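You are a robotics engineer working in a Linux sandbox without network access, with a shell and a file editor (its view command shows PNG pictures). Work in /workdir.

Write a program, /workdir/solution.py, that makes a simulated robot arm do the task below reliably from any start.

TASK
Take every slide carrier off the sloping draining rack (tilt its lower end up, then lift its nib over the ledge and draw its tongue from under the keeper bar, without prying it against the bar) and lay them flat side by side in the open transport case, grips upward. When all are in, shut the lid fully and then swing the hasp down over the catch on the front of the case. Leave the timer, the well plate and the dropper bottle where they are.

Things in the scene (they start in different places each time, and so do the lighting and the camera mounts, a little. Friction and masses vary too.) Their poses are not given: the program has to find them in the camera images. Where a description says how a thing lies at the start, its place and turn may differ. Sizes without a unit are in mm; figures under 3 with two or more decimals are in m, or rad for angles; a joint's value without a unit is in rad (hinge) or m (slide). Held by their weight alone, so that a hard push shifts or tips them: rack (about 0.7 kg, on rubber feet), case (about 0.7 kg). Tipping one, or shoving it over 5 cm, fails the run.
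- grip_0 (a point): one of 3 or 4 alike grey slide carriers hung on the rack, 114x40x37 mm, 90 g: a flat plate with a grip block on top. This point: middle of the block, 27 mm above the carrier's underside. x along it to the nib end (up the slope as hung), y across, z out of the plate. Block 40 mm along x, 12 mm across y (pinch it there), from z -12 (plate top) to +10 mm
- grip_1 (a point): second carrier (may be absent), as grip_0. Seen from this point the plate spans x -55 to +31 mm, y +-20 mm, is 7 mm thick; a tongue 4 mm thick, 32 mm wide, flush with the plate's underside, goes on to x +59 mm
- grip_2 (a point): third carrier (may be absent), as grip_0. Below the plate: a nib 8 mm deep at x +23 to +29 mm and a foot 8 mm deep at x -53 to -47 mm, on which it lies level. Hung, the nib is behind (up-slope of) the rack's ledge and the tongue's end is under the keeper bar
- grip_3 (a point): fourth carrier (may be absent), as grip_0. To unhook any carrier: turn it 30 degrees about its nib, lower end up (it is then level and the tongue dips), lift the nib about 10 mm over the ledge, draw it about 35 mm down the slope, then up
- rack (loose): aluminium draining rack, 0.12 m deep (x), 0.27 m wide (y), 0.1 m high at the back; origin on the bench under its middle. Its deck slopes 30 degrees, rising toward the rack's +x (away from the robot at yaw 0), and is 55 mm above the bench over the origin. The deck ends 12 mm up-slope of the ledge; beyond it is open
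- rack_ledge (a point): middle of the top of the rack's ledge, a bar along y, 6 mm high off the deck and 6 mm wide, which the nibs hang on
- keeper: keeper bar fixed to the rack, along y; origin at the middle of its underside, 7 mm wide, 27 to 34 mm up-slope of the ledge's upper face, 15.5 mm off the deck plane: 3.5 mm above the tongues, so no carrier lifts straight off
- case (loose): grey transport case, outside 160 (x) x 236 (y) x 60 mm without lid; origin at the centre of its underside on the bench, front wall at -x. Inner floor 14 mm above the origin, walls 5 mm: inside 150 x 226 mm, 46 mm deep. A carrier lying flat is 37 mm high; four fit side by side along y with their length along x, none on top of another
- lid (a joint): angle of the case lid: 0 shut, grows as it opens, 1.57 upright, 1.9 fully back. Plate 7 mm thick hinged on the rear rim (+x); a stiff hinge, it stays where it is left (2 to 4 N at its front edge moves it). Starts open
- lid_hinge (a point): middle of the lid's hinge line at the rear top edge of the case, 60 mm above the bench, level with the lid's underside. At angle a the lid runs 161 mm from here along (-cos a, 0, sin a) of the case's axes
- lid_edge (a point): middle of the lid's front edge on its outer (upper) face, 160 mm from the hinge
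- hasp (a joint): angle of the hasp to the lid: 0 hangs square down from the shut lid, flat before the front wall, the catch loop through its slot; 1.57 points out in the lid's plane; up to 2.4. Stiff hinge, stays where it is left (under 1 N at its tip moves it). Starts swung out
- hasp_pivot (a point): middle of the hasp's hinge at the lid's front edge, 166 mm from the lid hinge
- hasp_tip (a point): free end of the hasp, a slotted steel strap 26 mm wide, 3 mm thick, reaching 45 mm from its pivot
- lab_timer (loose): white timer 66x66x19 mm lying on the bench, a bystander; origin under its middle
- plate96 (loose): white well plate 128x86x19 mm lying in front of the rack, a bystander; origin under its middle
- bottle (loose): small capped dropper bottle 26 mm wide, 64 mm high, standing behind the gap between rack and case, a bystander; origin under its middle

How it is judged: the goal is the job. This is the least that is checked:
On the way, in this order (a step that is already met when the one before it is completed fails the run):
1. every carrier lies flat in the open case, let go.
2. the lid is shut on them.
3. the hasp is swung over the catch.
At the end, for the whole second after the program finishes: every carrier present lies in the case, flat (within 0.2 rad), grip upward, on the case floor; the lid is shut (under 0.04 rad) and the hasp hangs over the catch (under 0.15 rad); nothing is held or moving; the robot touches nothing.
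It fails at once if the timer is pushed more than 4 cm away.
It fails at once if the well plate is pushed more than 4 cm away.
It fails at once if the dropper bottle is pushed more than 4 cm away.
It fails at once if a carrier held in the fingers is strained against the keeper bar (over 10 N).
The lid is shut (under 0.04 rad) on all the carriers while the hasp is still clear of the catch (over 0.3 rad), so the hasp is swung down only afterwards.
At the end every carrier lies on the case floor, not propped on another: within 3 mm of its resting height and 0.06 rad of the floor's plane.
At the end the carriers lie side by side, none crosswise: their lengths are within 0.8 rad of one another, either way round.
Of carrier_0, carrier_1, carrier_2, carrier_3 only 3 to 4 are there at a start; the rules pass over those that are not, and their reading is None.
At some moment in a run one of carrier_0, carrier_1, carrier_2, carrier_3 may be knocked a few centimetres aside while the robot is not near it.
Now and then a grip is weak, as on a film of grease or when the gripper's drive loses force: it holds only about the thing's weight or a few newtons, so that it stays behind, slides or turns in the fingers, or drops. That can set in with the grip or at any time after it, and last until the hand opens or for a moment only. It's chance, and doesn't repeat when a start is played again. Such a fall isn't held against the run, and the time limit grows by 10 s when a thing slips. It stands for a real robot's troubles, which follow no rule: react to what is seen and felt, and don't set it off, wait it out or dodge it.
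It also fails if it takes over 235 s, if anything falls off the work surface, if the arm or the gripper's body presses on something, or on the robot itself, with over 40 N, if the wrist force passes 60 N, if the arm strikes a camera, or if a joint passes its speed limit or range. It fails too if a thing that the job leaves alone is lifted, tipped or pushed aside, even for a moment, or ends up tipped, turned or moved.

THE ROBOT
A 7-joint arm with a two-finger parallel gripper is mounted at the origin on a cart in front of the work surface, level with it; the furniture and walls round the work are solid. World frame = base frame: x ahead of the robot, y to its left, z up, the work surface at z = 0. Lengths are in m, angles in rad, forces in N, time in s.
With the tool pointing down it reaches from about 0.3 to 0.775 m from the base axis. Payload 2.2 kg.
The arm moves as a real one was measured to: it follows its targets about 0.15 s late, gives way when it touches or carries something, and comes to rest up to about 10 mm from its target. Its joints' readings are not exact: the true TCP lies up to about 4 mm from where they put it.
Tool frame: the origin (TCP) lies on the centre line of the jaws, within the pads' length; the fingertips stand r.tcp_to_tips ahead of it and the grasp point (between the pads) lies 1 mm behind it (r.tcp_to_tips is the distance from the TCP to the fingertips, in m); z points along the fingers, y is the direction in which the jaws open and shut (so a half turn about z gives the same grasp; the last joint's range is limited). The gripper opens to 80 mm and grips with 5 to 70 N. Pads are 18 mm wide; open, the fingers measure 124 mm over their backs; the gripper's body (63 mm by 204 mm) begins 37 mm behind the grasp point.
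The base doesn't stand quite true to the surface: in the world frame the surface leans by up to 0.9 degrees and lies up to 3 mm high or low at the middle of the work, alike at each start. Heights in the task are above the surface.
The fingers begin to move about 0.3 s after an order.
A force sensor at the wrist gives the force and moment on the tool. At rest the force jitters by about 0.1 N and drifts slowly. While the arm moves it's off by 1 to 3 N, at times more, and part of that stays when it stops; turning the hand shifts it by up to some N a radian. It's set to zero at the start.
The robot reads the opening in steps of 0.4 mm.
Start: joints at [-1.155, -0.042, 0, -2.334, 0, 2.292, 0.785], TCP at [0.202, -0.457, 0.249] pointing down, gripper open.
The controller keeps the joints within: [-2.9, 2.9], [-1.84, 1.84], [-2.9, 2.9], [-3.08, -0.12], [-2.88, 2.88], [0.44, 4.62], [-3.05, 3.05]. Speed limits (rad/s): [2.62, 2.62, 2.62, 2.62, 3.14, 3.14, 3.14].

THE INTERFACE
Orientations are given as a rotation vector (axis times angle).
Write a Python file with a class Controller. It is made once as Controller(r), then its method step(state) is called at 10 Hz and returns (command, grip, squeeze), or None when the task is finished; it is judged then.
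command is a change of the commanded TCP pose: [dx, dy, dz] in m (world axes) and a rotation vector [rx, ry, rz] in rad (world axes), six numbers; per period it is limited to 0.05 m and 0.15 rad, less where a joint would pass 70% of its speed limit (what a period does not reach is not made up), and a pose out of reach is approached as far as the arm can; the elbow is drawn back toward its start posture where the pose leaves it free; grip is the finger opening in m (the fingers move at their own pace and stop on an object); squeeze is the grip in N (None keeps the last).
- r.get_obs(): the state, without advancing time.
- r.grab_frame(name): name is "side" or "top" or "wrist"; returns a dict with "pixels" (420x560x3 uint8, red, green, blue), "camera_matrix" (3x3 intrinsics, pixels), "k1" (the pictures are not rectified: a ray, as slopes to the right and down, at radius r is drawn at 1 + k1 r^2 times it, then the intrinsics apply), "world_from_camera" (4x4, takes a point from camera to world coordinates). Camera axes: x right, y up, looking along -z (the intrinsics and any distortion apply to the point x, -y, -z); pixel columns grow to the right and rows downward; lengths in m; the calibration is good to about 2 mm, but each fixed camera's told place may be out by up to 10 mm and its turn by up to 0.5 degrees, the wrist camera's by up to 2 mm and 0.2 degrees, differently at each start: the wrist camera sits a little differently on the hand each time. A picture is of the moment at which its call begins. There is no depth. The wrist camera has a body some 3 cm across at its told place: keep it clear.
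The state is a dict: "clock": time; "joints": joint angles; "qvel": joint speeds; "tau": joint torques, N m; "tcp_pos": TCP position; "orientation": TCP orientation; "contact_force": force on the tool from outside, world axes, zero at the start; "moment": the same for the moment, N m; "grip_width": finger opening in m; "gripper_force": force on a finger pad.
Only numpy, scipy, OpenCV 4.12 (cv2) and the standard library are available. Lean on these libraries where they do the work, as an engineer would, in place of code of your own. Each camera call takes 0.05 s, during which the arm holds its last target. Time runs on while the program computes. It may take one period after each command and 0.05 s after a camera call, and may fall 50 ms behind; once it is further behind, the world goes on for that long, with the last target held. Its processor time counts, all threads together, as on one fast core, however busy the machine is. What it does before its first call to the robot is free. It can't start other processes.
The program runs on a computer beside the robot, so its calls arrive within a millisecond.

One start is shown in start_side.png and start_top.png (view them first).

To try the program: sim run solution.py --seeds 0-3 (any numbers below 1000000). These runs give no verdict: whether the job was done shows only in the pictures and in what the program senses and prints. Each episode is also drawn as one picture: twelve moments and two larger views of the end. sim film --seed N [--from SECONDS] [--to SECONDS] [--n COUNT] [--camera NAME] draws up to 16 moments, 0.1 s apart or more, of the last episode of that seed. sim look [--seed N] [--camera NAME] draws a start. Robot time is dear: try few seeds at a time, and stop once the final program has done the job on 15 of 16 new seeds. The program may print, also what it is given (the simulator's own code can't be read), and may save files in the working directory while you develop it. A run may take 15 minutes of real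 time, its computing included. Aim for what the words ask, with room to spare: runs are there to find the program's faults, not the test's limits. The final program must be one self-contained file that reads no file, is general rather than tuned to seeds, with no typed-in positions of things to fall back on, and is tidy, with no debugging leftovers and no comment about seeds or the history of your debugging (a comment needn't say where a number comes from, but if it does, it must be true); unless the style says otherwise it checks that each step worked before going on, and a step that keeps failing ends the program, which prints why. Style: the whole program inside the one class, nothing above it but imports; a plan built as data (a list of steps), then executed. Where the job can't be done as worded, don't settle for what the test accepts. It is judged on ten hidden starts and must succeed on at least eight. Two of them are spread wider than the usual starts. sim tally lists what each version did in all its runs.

View /workdir/start_side.png

View /workdir/start_top.png

```bash
cd /workdir; ls -la; sim --help; nproc; python3 -c "import numpy, scipy, cv2; print(numpy.__version__, scipy.__version__, cv2.__version__)"; python3 -V
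```

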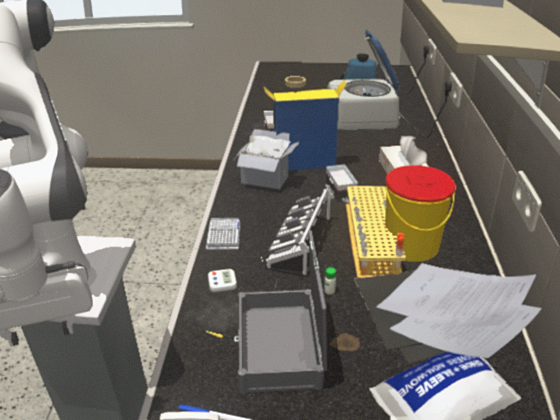

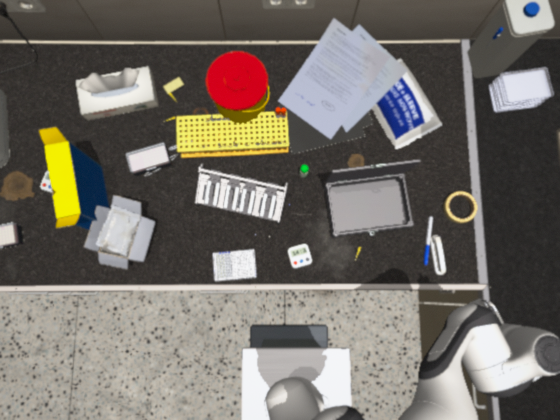

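```text
total 748
drwxr-xr-x  3 agent agent   4096 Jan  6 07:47 .
drwxr-xr-x 23 root  root    4096 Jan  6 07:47 ..
drwxr-xr-x  2 agent agent   4096 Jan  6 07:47 pics
-rw-r--r--  1 agent agent 401985 Jan  1  1970 start_side.png
-rw-r--r--  1 agent agent 346053 Jan  1  1970 start_top.png
usage: sim [-h] {run,look,film,tally} ...

positional arguments:
  {run,look,film,tally}

options:
  -h, --help            show this help message and exit
4
2.3.5 1.16.1 4.12.0
Python 3.13.15
```

```bash
cd /workdir; for c in run look film tally; do sim $c --help; done; ls pics; sim tally
```

```text
usage: sim run [-h] [--seeds SEEDS] [--film] program

positional arguments:
  program

options:
  -h, --help     show this help message and exit
  --seeds SEEDS
  --film
usage: sim look [-h] [--seed SEED] [--camera CAMERA]

options:
  -h, --help       show this help message and exit
  --seed SEED
  --camera CAMERA
usage: sim film [-h] [--seed SEED] [--from START] [--to STOP] [--n N]
                [--camera CAMERA]

options:
  -h, --help       show this help message and exit
  --seed SEED
  --from START
  --to STOP
  --n N
  --camera CAMERA
usage: sim tally [-h] [program]

positional arguments:
  program

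options:
  -h, --help  show this help message and exit
no runs yet
```

```bash
cd /workdir; for s in 0 1 2 3 4 5; do sim look --seed $s; done; sim look --seed 0 --camera wrist; ls pics
```

```text
picture: /workdir/pics/look_1.png
picture: /workdir/pics/look_2.png
picture: /workdir/pics/look_3.png
picture: /workdir/pics/look_4.png
picture: /workdir/pics/look_5.png
picture: /workdir/pics/look_6.png
picture: /workdir/pics/look_7.png
look_1.png
look_2.png
look_3.png
look_4.png
look_5.png
look_6.png
look_7.png
```

```bash
cd /workdir; python3 -c "
import cv2
for i in range(1,8): print(cv2.imread(f'pics/look_{i}.png').shape)"
```

View /workdir/pics/look_1.png

View /workdir/pics/look_7.png

```text
(420, 560, 3)
(420, 560, 3)
(420, 560, 3)
(420, 560, 3)
(420, 560, 3)
(420, 560, 3)
(420, 560, 3)
```

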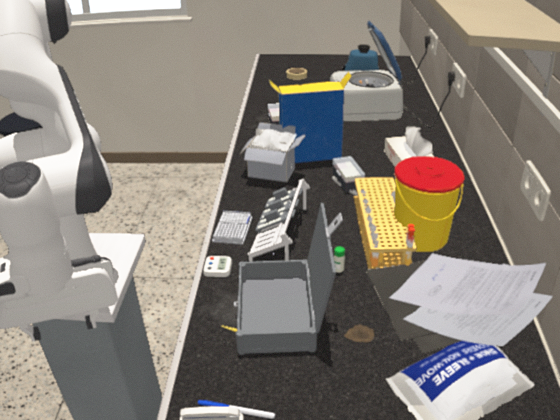

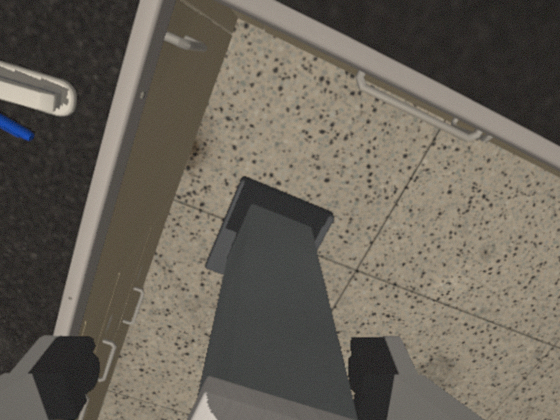

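```bash
cd /workdir; for s in 0 1 2 3 4 5 6 7 8 9 10 11; do sim look --seed $s --camera top; done >/dev/null; python3 -c "
import cv2,numpy as np
ims=[cv2.resize(cv2.imread(f'pics/look_{i}.png')[110:310,150:470],None,fx=1.6,fy=1.6,interpolation=cv2.INTER_CUBIC) for i in range(8,20)]
cv2.imwrite('m.png',np.vstack([np.hstack(ims[i:i+3]) for i in range(0,12,3)]))"
```

View /workdir/m.png

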